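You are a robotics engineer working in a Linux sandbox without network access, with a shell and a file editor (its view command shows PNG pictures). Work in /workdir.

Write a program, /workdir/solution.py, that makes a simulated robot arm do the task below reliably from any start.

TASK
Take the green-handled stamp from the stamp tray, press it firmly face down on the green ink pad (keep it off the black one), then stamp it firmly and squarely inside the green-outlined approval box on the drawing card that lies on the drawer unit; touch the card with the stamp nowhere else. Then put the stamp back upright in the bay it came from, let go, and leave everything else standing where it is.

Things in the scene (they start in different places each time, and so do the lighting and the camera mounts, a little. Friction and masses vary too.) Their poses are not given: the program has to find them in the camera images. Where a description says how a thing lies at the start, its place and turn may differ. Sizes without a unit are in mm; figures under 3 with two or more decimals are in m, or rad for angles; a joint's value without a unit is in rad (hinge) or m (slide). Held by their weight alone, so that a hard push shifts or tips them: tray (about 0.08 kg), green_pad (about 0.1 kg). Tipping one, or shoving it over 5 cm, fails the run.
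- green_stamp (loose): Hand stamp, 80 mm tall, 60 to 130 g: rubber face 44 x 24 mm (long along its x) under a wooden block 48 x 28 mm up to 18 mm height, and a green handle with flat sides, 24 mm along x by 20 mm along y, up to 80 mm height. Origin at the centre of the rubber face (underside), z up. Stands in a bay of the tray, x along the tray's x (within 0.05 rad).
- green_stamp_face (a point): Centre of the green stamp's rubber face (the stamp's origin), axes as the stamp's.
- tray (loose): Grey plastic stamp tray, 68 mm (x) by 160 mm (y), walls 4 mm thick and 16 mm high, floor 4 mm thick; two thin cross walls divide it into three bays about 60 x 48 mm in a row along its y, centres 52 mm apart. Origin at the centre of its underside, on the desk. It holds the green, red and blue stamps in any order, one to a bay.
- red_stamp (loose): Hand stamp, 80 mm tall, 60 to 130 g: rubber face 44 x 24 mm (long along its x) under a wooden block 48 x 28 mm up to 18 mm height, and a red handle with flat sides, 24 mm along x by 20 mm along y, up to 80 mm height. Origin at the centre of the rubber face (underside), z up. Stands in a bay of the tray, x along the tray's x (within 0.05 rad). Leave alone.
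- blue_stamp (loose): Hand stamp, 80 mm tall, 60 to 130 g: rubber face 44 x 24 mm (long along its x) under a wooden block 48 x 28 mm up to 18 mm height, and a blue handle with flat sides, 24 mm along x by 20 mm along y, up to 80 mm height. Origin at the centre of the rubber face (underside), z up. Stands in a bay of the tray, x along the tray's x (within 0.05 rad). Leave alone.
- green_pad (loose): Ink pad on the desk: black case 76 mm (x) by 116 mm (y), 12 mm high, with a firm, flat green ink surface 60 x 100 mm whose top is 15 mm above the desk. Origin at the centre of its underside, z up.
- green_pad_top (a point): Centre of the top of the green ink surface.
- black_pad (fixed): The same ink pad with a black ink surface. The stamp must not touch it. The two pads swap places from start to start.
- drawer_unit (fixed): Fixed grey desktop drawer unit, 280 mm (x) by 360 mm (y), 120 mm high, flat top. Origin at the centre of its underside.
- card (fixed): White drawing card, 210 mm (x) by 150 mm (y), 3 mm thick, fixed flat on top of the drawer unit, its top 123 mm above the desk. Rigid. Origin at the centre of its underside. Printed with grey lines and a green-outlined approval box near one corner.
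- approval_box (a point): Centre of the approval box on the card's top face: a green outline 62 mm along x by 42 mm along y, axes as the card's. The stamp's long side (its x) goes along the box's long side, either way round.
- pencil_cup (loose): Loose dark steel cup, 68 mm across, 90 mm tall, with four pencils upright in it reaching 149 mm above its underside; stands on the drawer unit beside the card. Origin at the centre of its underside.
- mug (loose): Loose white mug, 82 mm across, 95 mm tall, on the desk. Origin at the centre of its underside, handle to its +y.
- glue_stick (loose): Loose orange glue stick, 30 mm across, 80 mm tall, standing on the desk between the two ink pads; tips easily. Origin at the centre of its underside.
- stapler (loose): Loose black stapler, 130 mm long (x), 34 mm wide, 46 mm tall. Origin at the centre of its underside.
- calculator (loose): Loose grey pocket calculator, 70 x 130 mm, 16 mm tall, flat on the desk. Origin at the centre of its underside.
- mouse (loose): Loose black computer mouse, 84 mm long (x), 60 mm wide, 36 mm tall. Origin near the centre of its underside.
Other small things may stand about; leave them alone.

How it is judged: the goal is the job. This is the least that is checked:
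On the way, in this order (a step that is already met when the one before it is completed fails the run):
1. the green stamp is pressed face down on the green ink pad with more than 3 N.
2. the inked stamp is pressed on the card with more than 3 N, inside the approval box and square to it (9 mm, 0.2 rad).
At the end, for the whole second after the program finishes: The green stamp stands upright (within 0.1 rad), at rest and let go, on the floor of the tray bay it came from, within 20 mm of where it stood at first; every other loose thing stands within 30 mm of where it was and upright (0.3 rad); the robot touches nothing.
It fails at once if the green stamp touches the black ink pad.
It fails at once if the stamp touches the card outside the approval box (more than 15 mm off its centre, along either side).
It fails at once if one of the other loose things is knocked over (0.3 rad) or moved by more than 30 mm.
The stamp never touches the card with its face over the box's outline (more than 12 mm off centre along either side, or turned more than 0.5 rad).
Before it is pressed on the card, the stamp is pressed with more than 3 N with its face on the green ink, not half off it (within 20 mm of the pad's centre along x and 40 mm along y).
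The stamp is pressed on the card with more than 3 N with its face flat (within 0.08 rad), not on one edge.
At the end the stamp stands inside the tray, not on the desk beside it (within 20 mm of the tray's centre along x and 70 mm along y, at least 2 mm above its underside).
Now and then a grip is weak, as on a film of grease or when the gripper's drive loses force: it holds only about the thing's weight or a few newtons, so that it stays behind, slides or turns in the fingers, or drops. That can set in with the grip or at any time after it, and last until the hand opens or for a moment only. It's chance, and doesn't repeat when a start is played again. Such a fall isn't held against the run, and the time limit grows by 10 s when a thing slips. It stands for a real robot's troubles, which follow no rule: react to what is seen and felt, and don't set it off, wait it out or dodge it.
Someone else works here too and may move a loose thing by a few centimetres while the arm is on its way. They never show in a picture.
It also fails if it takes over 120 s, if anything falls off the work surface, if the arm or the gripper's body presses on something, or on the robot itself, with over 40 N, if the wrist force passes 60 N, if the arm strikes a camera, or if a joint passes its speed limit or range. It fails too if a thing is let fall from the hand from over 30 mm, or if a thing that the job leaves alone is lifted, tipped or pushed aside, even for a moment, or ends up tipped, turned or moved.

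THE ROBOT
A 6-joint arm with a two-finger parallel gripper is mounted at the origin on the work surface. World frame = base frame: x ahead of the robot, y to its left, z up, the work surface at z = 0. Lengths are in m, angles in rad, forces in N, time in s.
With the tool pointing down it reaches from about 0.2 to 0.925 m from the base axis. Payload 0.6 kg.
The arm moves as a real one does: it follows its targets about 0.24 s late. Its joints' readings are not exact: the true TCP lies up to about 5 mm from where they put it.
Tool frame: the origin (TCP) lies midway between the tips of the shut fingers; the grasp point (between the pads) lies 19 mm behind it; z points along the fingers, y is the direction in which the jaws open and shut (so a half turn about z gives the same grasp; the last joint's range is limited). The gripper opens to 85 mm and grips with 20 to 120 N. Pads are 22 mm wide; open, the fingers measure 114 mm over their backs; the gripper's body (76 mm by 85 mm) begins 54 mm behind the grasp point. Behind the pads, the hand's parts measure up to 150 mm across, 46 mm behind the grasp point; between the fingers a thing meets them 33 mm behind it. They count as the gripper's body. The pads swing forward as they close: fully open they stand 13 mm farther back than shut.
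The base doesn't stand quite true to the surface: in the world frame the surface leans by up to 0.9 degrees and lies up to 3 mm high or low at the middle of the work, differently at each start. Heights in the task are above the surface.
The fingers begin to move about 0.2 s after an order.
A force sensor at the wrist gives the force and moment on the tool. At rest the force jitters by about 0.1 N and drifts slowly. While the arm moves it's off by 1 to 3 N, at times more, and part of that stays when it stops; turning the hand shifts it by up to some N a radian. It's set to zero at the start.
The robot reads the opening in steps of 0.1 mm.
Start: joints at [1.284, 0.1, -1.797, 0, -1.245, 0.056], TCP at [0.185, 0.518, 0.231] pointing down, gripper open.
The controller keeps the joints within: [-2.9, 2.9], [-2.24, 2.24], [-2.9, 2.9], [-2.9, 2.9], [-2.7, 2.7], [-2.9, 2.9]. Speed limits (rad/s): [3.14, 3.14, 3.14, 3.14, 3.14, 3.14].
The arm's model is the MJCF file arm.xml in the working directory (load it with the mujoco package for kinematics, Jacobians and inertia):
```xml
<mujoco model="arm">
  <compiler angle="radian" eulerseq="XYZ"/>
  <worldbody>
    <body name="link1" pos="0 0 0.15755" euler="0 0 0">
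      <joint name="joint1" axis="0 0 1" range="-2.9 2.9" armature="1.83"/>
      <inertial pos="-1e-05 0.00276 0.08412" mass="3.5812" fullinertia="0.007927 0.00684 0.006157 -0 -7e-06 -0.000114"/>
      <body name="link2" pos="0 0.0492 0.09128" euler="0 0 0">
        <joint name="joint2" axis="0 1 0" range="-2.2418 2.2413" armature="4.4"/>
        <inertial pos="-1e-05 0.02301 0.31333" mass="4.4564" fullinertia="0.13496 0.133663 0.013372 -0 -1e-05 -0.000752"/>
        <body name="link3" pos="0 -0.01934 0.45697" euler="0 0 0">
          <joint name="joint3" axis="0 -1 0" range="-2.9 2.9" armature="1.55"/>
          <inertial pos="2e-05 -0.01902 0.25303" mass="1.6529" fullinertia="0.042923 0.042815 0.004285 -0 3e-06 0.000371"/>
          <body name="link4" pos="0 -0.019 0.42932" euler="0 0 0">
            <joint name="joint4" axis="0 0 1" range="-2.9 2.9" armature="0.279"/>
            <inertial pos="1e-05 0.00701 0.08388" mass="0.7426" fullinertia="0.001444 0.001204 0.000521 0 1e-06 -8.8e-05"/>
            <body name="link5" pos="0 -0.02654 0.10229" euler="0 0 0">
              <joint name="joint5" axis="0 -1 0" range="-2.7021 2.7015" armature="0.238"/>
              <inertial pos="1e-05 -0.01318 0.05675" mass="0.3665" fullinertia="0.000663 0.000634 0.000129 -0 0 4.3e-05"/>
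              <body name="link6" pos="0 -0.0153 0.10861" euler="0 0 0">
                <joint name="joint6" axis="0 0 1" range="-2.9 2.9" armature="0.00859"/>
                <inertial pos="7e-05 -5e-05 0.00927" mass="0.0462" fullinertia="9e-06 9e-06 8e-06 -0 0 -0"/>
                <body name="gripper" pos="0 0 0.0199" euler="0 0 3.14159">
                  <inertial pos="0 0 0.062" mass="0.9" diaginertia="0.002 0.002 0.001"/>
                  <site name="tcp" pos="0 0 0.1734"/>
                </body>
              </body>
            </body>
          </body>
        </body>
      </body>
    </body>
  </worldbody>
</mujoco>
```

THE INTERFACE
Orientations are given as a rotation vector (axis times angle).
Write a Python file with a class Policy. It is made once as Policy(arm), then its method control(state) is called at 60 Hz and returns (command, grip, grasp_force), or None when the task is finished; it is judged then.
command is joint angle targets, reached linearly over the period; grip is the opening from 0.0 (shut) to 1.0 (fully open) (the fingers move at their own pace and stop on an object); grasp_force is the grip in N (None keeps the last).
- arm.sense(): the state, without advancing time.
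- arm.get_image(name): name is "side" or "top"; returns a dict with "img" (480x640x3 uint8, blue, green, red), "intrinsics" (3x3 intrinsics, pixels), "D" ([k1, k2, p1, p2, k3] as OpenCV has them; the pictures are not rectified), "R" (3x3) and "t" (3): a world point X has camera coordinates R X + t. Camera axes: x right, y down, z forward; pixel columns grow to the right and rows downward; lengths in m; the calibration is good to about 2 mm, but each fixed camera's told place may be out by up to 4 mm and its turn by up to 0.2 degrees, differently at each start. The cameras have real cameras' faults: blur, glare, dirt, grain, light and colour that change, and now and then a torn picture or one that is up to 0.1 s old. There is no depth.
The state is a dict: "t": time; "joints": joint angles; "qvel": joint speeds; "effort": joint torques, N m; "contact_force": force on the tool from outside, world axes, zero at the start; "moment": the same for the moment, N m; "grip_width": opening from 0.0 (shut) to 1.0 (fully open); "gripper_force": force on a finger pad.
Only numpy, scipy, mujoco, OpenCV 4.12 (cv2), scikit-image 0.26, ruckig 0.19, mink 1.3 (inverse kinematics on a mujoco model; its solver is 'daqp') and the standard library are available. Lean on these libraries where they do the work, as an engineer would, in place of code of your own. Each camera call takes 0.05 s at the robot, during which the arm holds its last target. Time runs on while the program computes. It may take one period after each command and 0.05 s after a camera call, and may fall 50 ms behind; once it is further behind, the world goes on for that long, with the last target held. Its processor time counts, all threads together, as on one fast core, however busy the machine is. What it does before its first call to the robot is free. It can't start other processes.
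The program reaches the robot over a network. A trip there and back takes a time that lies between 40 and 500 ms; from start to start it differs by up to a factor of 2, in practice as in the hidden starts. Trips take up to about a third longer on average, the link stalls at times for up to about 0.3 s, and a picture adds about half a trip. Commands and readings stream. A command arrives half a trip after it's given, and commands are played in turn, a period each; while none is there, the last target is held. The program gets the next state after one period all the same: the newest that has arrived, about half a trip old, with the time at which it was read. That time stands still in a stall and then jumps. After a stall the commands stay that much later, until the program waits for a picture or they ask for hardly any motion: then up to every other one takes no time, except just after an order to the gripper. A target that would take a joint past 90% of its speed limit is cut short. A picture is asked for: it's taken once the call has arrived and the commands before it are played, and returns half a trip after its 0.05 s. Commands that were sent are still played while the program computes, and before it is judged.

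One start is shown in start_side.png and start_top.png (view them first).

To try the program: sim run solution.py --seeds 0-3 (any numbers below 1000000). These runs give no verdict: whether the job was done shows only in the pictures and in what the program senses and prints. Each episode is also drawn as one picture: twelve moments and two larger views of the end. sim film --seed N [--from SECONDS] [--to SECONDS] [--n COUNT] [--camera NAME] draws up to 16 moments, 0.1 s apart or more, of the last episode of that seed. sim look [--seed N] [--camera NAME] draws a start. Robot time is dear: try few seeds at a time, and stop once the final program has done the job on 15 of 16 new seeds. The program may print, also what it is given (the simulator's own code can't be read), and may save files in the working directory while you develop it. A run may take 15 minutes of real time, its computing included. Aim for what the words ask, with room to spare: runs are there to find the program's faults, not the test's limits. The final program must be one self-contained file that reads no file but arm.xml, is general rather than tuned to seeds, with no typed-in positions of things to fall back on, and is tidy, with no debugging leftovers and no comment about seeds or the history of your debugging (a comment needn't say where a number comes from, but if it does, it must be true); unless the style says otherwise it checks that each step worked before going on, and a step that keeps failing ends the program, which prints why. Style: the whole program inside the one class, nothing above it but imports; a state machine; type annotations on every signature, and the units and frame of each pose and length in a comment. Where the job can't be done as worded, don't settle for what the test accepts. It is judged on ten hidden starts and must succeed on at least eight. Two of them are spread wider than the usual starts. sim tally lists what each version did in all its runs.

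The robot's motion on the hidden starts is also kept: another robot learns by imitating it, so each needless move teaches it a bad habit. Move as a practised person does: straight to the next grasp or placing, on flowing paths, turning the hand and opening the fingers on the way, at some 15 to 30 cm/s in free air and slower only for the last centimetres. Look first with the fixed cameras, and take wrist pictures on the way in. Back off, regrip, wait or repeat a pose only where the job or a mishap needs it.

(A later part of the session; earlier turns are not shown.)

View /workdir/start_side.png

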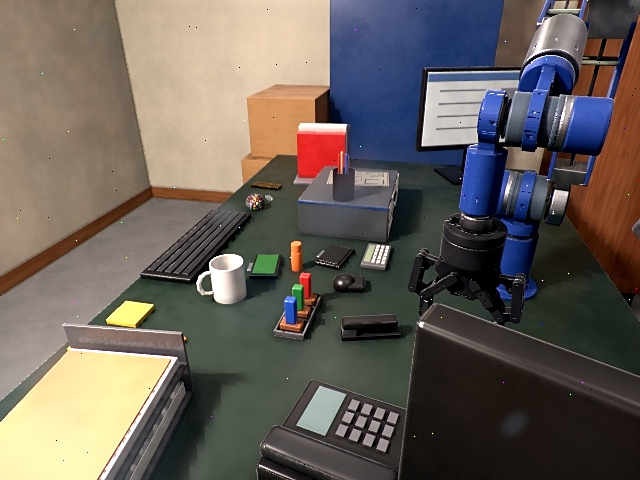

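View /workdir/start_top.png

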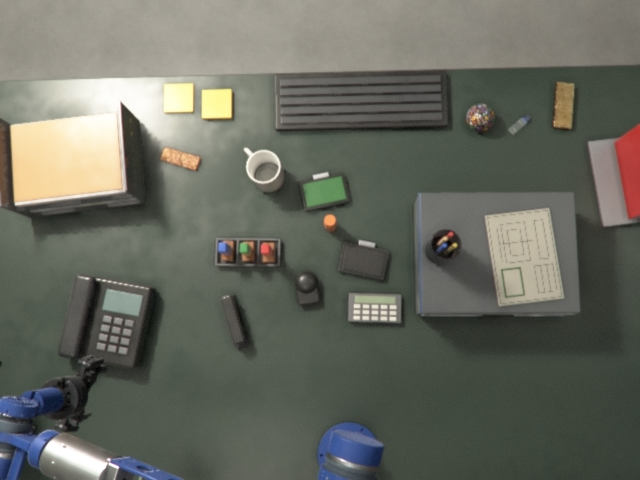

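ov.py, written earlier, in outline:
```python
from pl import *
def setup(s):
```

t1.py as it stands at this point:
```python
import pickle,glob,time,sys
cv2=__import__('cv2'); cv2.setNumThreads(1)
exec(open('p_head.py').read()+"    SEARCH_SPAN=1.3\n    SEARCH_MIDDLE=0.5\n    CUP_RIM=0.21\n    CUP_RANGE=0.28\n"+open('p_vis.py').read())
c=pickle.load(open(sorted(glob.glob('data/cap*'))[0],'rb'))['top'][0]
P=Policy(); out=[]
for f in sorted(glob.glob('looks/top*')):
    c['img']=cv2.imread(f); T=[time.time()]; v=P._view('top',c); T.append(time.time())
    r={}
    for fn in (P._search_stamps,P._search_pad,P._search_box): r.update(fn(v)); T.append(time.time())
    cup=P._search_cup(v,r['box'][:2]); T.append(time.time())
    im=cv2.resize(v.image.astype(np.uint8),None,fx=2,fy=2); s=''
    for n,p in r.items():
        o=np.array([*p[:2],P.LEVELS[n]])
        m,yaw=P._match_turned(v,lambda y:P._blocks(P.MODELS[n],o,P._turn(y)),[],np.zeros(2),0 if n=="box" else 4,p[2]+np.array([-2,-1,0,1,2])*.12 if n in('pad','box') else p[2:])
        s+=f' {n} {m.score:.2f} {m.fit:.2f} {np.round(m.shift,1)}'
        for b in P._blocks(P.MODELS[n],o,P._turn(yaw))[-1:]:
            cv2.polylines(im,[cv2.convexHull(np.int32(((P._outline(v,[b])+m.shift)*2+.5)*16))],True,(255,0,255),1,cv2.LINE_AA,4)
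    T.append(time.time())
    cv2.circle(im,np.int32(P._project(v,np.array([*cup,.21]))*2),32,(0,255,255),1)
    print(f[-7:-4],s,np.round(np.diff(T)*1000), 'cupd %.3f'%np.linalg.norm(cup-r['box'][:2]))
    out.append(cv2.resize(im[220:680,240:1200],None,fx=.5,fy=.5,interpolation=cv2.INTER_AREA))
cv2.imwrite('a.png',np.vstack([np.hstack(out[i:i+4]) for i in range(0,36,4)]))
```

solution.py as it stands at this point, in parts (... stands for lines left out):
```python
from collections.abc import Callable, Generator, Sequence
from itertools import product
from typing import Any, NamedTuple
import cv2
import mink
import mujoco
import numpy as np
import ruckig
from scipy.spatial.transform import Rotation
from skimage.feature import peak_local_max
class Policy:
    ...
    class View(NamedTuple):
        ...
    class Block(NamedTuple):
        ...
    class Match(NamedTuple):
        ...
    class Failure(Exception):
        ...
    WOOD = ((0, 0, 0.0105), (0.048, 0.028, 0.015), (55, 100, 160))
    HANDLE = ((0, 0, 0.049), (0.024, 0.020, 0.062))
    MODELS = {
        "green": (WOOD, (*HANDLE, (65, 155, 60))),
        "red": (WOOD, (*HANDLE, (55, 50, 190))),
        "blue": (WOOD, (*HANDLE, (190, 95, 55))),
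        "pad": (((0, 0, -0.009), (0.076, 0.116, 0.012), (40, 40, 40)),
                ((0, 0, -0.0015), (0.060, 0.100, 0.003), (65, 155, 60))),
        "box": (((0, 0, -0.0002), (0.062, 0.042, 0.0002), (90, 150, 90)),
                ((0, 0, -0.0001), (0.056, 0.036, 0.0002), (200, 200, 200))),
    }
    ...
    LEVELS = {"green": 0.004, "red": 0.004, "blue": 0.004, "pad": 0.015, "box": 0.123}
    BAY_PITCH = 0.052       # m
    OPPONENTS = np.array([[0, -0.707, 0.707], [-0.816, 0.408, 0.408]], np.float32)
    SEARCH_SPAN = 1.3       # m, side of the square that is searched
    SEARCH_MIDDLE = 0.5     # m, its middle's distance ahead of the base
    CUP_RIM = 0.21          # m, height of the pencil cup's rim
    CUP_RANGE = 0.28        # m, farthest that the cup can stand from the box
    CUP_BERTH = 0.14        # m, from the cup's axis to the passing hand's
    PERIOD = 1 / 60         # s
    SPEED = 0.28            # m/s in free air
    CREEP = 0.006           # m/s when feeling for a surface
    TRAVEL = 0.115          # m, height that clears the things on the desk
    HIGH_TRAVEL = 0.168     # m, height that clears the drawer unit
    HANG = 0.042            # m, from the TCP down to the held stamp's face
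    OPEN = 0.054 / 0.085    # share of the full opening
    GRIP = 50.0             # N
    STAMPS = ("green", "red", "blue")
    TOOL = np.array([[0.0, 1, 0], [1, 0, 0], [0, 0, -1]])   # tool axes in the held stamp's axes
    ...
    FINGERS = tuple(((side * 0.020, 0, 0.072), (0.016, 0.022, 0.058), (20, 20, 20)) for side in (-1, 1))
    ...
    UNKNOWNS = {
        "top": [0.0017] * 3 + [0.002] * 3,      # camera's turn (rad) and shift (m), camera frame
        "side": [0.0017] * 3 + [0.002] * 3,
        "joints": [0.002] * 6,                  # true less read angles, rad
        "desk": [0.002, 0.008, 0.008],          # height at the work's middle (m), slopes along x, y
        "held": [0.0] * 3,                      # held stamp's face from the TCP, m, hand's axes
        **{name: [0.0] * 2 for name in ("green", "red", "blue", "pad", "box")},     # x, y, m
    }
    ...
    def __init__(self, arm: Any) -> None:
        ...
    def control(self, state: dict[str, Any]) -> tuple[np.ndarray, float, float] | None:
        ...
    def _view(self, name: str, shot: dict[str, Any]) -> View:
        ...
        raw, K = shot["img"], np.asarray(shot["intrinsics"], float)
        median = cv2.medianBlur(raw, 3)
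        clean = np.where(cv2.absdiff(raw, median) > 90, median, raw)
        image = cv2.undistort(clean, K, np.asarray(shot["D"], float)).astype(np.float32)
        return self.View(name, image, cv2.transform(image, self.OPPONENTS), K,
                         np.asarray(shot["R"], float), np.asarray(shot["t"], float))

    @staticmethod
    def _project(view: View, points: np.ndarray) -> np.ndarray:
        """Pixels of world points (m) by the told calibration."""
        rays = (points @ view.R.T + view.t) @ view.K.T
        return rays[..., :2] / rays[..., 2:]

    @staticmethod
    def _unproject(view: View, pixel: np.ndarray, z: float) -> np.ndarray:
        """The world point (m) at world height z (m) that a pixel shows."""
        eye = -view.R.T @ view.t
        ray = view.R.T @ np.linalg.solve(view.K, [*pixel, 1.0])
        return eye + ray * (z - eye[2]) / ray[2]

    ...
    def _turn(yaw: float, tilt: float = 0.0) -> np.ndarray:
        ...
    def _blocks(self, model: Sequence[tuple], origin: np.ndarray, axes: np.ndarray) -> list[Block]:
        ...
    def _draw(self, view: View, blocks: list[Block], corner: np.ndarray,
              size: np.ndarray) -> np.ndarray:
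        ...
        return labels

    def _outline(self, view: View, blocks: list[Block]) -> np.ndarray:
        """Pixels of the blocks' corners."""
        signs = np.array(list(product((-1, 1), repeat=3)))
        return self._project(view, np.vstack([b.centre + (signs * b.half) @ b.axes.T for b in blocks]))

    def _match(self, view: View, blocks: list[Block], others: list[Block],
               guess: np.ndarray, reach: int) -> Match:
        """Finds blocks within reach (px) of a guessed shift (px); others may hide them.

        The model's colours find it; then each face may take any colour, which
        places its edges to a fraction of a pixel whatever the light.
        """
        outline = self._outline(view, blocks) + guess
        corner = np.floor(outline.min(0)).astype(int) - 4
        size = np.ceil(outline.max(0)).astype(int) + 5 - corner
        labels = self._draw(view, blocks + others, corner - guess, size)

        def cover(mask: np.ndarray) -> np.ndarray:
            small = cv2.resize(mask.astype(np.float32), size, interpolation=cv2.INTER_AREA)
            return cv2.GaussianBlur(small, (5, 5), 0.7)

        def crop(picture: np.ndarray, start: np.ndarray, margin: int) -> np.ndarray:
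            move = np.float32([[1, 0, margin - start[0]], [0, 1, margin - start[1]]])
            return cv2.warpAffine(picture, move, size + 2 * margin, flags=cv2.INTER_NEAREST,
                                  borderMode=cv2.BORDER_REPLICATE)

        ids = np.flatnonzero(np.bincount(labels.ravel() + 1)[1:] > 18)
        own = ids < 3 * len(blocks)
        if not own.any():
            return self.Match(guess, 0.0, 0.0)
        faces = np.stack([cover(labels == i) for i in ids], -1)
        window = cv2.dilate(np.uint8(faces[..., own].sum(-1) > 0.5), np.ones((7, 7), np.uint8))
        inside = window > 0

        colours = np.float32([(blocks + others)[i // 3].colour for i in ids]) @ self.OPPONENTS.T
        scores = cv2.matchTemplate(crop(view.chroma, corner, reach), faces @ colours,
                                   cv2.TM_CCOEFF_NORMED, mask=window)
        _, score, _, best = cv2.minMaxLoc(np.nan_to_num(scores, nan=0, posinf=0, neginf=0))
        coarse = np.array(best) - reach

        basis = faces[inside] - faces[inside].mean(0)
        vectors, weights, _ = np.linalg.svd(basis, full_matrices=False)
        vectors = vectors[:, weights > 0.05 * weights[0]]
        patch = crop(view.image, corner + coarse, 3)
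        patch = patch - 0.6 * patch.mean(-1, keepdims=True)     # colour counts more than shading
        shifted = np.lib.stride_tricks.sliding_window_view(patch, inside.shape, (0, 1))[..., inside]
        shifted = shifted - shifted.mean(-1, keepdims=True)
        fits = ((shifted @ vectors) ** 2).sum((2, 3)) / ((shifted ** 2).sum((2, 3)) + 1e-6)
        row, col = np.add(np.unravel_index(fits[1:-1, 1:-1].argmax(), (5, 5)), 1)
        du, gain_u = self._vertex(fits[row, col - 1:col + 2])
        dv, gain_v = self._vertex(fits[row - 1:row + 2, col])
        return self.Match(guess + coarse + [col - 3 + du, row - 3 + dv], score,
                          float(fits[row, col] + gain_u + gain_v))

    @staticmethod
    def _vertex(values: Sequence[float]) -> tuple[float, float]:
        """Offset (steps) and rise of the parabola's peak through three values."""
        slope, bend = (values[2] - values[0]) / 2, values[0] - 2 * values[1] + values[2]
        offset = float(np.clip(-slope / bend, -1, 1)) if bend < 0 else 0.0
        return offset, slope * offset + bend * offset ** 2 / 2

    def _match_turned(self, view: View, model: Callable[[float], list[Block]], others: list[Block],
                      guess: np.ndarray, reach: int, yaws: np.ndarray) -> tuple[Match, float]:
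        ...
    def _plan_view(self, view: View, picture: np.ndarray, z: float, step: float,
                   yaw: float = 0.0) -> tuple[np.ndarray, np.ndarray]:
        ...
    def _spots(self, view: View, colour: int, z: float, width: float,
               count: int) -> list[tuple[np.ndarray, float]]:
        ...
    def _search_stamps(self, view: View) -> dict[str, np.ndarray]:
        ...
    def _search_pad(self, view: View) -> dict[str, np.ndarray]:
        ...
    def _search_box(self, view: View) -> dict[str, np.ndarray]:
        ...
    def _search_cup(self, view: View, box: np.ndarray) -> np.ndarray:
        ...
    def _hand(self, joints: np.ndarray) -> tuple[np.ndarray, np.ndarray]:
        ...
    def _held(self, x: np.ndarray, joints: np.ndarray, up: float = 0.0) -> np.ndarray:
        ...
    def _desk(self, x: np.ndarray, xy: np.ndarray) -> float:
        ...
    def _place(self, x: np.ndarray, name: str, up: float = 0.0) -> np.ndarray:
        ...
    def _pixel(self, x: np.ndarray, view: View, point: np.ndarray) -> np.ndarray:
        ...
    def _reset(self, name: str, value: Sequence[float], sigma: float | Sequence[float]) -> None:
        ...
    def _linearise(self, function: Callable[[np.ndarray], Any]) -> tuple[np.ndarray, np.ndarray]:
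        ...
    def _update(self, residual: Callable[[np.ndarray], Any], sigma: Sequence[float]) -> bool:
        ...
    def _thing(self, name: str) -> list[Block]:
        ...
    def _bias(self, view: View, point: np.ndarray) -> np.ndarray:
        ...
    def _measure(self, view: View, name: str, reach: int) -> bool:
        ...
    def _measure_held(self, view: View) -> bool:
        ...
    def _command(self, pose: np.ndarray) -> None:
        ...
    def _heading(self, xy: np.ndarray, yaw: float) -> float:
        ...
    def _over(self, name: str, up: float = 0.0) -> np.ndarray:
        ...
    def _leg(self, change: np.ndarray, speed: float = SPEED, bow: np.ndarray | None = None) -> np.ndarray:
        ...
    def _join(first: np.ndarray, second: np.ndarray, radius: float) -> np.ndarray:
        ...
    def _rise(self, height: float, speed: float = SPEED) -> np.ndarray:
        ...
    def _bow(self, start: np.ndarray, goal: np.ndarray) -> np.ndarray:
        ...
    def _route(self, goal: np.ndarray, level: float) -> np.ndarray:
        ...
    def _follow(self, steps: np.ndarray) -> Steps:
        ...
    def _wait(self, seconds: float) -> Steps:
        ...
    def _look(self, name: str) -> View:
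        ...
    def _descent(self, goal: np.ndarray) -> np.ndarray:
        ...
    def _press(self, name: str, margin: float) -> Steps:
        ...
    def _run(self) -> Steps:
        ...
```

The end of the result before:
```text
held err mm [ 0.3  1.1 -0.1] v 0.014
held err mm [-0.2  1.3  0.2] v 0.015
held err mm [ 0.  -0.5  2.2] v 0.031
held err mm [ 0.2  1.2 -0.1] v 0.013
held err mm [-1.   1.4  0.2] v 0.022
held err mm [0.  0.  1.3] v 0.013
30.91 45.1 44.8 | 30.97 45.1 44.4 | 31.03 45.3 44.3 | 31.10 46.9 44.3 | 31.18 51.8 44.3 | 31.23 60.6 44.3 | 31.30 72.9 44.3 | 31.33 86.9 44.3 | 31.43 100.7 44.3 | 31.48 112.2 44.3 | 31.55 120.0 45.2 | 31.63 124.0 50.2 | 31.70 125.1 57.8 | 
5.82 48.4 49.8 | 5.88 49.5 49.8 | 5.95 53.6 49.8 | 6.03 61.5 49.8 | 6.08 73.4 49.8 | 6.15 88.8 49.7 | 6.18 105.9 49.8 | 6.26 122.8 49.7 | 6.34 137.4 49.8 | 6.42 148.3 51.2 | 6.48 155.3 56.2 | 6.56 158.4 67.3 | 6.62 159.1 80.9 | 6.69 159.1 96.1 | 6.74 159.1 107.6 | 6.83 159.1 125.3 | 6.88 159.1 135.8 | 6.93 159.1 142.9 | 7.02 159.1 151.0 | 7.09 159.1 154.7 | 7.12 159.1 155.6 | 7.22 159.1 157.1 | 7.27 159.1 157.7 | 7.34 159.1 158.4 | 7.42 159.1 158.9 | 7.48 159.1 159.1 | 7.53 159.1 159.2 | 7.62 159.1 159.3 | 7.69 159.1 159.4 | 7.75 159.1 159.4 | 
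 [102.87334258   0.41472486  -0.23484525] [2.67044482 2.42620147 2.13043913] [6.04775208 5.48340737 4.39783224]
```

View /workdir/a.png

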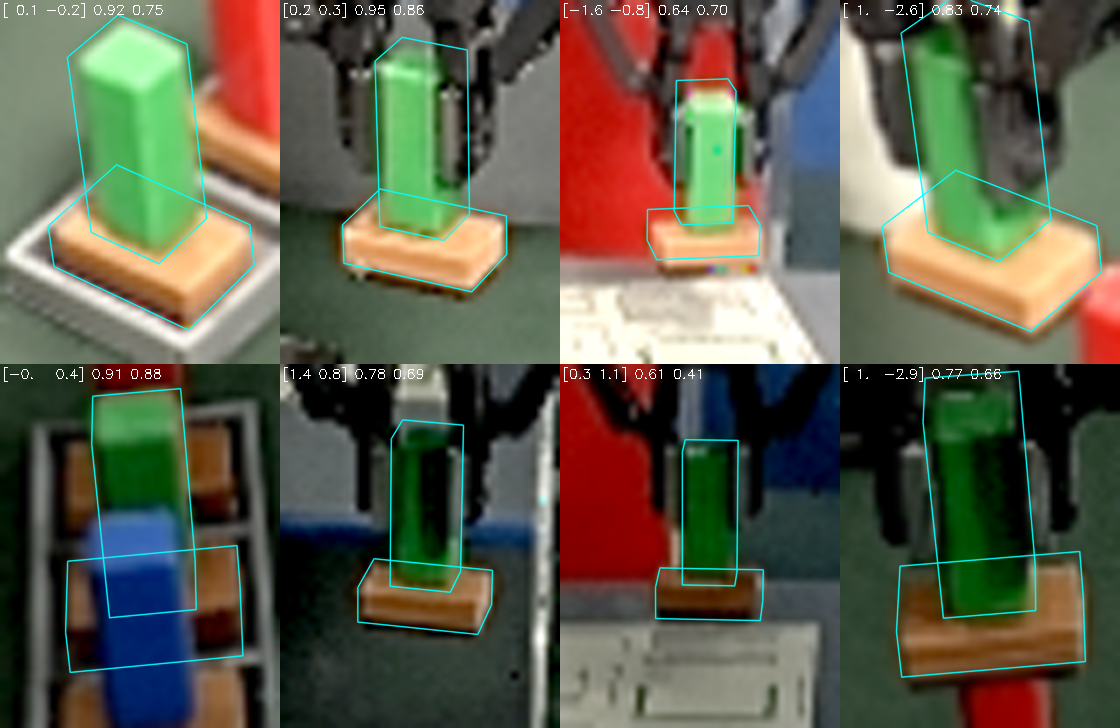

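```bash
cd /workdir; python - <<'E'
s=open('p_vis.py').read()
a=s.index("    def _match(self"); b=s.index("    @staticmethod\n    def _vertex")
s=s[:a]+'''    def _match(self, view: View, blocks: list[Block], others: list[Block],
               guess: np.ndarray, reach: int) -> Match:
        """Finds blocks within reach (px) of a guessed shift (px); others may hide them.

        The model's colours find it; then each face may take any colour, which
        places its edges to a fraction of a pixel whatever the light.
        """
        outline = self._outline(view, blocks) + guess
        corner = np.floor(outline.min(0)).astype(int) - 6
        size = np.ceil(outline.max(0)).astype(int) + 7 - corner
        labels = self._draw(view, blocks + others, corner - guess, size)
        ids = np.flatnonzero(np.bincount(labels.ravel() + 1)[1:] > 18)
        own = ids < 3 * len(blocks)
        if not own.any():
            return self.Match(guess, 0.0, 0.0)
        faces = np.stack([cv2.GaussianBlur(cv2.resize(np.float32(labels == i), size, interpolation=cv2.INTER_AREA),
                                           (5, 5), 0.7) for i in ids], -1)
        window = cv2.dilate(np.uint8(faces[..., own].sum(-1) > 0.4), np.ones((7, 7), np.uint8))

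        def crop(picture: np.ndarray, start: np.ndarray, margin: int) -> np.ndarray:
            move = np.float32([[1, 0, margin - start[0]], [0, 1, margin - start[1]]])
            return cv2.warpAffine(picture, move, size + 2 * margin, flags=cv2.INTER_NEAREST,
                                  borderMode=cv2.BORDER_REPLICATE)

        colours = np.float32([(blocks + others)[i // 3].colour for i in ids]) @ self.OPPONENTS.T
        scores = cv2.matchTemplate(crop(view.chroma, corner, reach), faces @ colours,
                                   cv2.TM_CCOEFF_NORMED, mask=window)
        _, score, _, best = cv2.minMaxLoc(np.nan_to_num(scores, nan=0, posinf=0, neginf=0))
        coarse = np.array(best) - reach
        fine, fit = self._fit_faces(crop(view.image, corner + coarse, 0), faces, window)
        return self.Match(guess + coarse + fine, score, fit)

    def _fit_faces(self, patch: np.ndarray, faces: np.ndarray, window: np.ndarray) -> tuple[np.ndarray, float]:
        """The shift (px, up to 2) at which plain faces before a smooth background best explain a patch."""
        rows, cols = np.nonzero(window[2:-2, 2:-2])
        seen = patch[rows + 2, cols + 2]
        seen = seen - 0.6 * seen.mean(1, keepdims=True)     # colour counts more than shading
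        seen -= seen.mean(0)
        x, y = ((v - v.mean()) / (v.std() + 1) for v in (cols, rows))
        smooth = np.float32([x ** 0, x, y, x * y, x * x, y * y]).T
        shifted = np.stack([faces[rows + 4 - dv, cols + 4 - du] for dv, du in np.ndindex(5, 5)])
        basis = np.concatenate([shifted, (1 - shifted.sum(2, keepdims=True)) * smooth], 2)
        moments = basis.mT @ seen
        colours = np.linalg.solve(basis.mT @ basis + 0.01 * np.eye(basis.shape[2]), moments)
        fits = (colours * moments).sum((1, 2)).reshape(5, 5) / ((seen ** 2).sum() + 1e-6)
        row, col = np.add(np.unravel_index(fits[1:-1, 1:-1].argmax(), (3, 3)), 1)
        du, gain_u = self._vertex(fits[row, col - 1:col + 2])
        dv, gain_v = self._vertex(fits[row - 1:row + 2, col])
        return np.array([col - 2 + du, row - 2 + dv]), float(fits[row, col] + gain_u + gain_v)

'''+s[b:]
open('p_vis.py','w').write(s)
E
cat p_head.py p_vis.py p_est.py p_mot.py > solution.py; python -c "import numpy; print(numpy.__version__)"
python ov.py data/run_1799214182134326845.pkl data/run_1799214182134326705.pkl >/dev/null; cp a.png b.png
cat > t2.py <<'E'
from ov import *
import glob,time
def tray(off=0):
    G=(130,130,130)
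    return [((s*.032,off,.004),(.004,.16,.016),G) for s in (-1,1)]+[((0,off+y,.004),(.06,.004,.016),G) for y in (-.078,-.026,.026,.078)]+[((0,off,-.002),(.06,.152,.004),G)]
c=pickle.load(open(sorted(glob.glob('data/cap*'))[0],'rb'))['top'][0]; R=[]; ims=[]
for f in sorted(glob.glob('looks/top*')):
    c['img']=cv2.imread(f); P.__init__(None); v=P._view('top',c); fo=P._search_stamps(v)
    for n,p in fo.items(): P._reset(n,p[:2],.02); P.yaws[n]=p[2]
    for n in fo: P._measure(v,n,3)
    pts=np.array(sorted([P.mean[P.at[n]] for n in fo],key=lambda p:p[1])); o=np.array([*pts.mean(0),.004]); oth=sum([P._thing(n) for n in fo],[])
    t=time.time();m,y=P._match_turned(v,lambda y:P._blocks(tray(),o,P._turn(y)),oth,np.zeros(2),0,P.yaws['red']+.04*np.arange(-2,3)); t=time.time()-t
    ce=P._unproject(v,P._project(v,o)+m.shift,.004); rel=(pts-ce[:2])@P._turn(y)[:2,:2]-[[0,-.052],[0,0],[0,.052]]; R.append(rel*1000)
    print(f[-7:-4],np.round(m.fit,2),round(y-P.yaws['red'],3),np.round(rel.T*1000,1).tolist(),round(t,2))
    ims.append(tile(v,P._blocks(tray(),o,P._turn(y))[:2]+oth[1::2],m.shift,f[-7:-4],Z=4,W=80,H=52))
R=np.vstack(R); print(R.mean(0),R.std(0))
cv2.imwrite('a.png',np.vstack([np.hstack(ims[i:i+6]) for i in range(0,36,6)]))
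E
OMP_NUM_THREADS=1 python t2.py
```

View /workdir/a.png

View /workdir/b.png

```text
2.3.5
100 0.88 -0.011 [[-1.2, 0.9, -1.1], [-0.0, -0.3, -3.2]] 0.1
101 0.91 0.042 [[-1.0, -2.3, 1.1], [-3.0, 3.3, -1.0]] 0.08
102 0.87 0.002 [[-0.2, -1.2, 0.9], [-0.3, -0.4, -3.4]] 0.08
103 0.86 0.038 [[-2.8, 0.1, -1.2], [2.6, -2.4, -1.6]] 0.09
104 0.92 -0.008 [[-0.1, -2.6, -0.2], [-1.8, -0.2, 0.5]] 0.09
105 0.8 0.043 [[-1.4, 0.0, 0.1], [-0.7, -1.8, -0.5]] 0.08
106 0.85 -0.031 [[1.0, 1.0, -2.5], [1.5, 0.9, -0.5]] 0.08
107 0.86 -0.016 [[-2.7, 0.3, -1.8], [-0.9, -2.0, 0.7]] 0.08
108 0.87 0.003 [[0.2, -0.8, 0.3], [-1.4, -1.5, 1.1]] 0.09
109 0.88 0.029 [[-0.5, -0.8, -1.0], [-3.6, -2.2, 2.0]] 0.09
110 0.86 -0.002 [[-1.7, -1.6, -2.0], [-0.0, 1.6, -1.6]] 0.08
111 0.89 -0.007 [[-2.4, 1.3, -1.9], [0.1, -1.5, -2.6]] 0.08
112 0.86 -0.041 [[3.2, -3.1, -1.6], [0.2, -1.2, -0.3]] 0.09
113 0.89 -0.009 [[-0.5, -0.1, -1.7], [-2.0, 1.7, -0.4]] 0.09
114 0.8 0.033 [[-2.0, -1.0, 0.4], [-1.2, 1.2, -1.4]] 0.08
115 0.86 -0.047 [[1.5, -1.5, -0.7], [-1.1, -1.0, 0.2]] 0.09
116 0.88 -0.037 [[2.1, -0.9, -3.2], [0.7, -0.2, -1.1]] 0.09
117 0.88 0.023 [[-2.0, 1.2, -1.3], [1.6, -1.4, -1.6]] 0.08
118 0.85 -0.027 [[-0.4, -1.9, -2.1], [-0.3, -3.7, 1.8]] 0.08
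119 0.94 0.021 [[-2.4, 0.8, -0.3], [0.8, -3.2, 2.4]] 0.09
120 0.9 0.055 [[-2.7, -1.1, 0.9], [-2.6, -0.5, 0.3]] 0.08
121 0.84 -0.035 [[2.2, -0.5, -2.5], [-0.1, 2.1, -3.9]] 0.08
122 0.81 0.03 [[-1.7, -0.4, 1.1], [-1.2, -0.1, 0.2]] 0.08
123 0.82 -0.019 [[1.0, -2.3, 0.9], [-3.2, 1.8, 0.2]] 0.08
124 0.92 -0.038 [[1.9, -1.9, -2.3], [-1.1, 1.9, -1.5]] 0.08
125 0.81 0.03 [[-2.4, -2.9, -1.1], [1.1, 1.0, -3.7]] 0.08
126 0.82 0.012 [[-1.8, -1.7, 0.9], [1.5, -2.5, -3.2]] 0.08
127 0.87 -0.043 [[2.8, -2.1, -2.2], [-0.8, 0.1, -3.9]] 0.08
128 0.88 -0.042 [[1.2, -3.4, -0.8], [0.8, -0.7, -2.4]] 0.08
129 0.93 0.009 [[-3.8, 1.1, 1.5], [0.4, 1.4, -1.9]] 0.08
130 0.88 0.003 [[0.1, 0.1, -0.3], [1.0, 1.0, -2.4]] 0.08
131 0.93 -0.018 [[0.2, -3.1, 0.0], [-2.6, 1.7, -0.4]] 0.08
132 0.81 0.019 [[-2.3, 1.1, 1.1], [1.8, -0.1, -2.3]] 0.08
133 0.88 -0.005 [[-1.9, 0.1, -0.1], [2.9, -1.3, -0.1]] 0.07
134 0.85 -0.013 [[-3.9, -0.8, -1.3], [-2.1, 1.2, -1.7]] 0.08
135 0.9 0.053 [[-1.9, -2.5, 1.5], [2.5, -2.5, -0.1]] 0.09
[-0.74895005 -0.53520089] [1.52841163 1.70402468]
```

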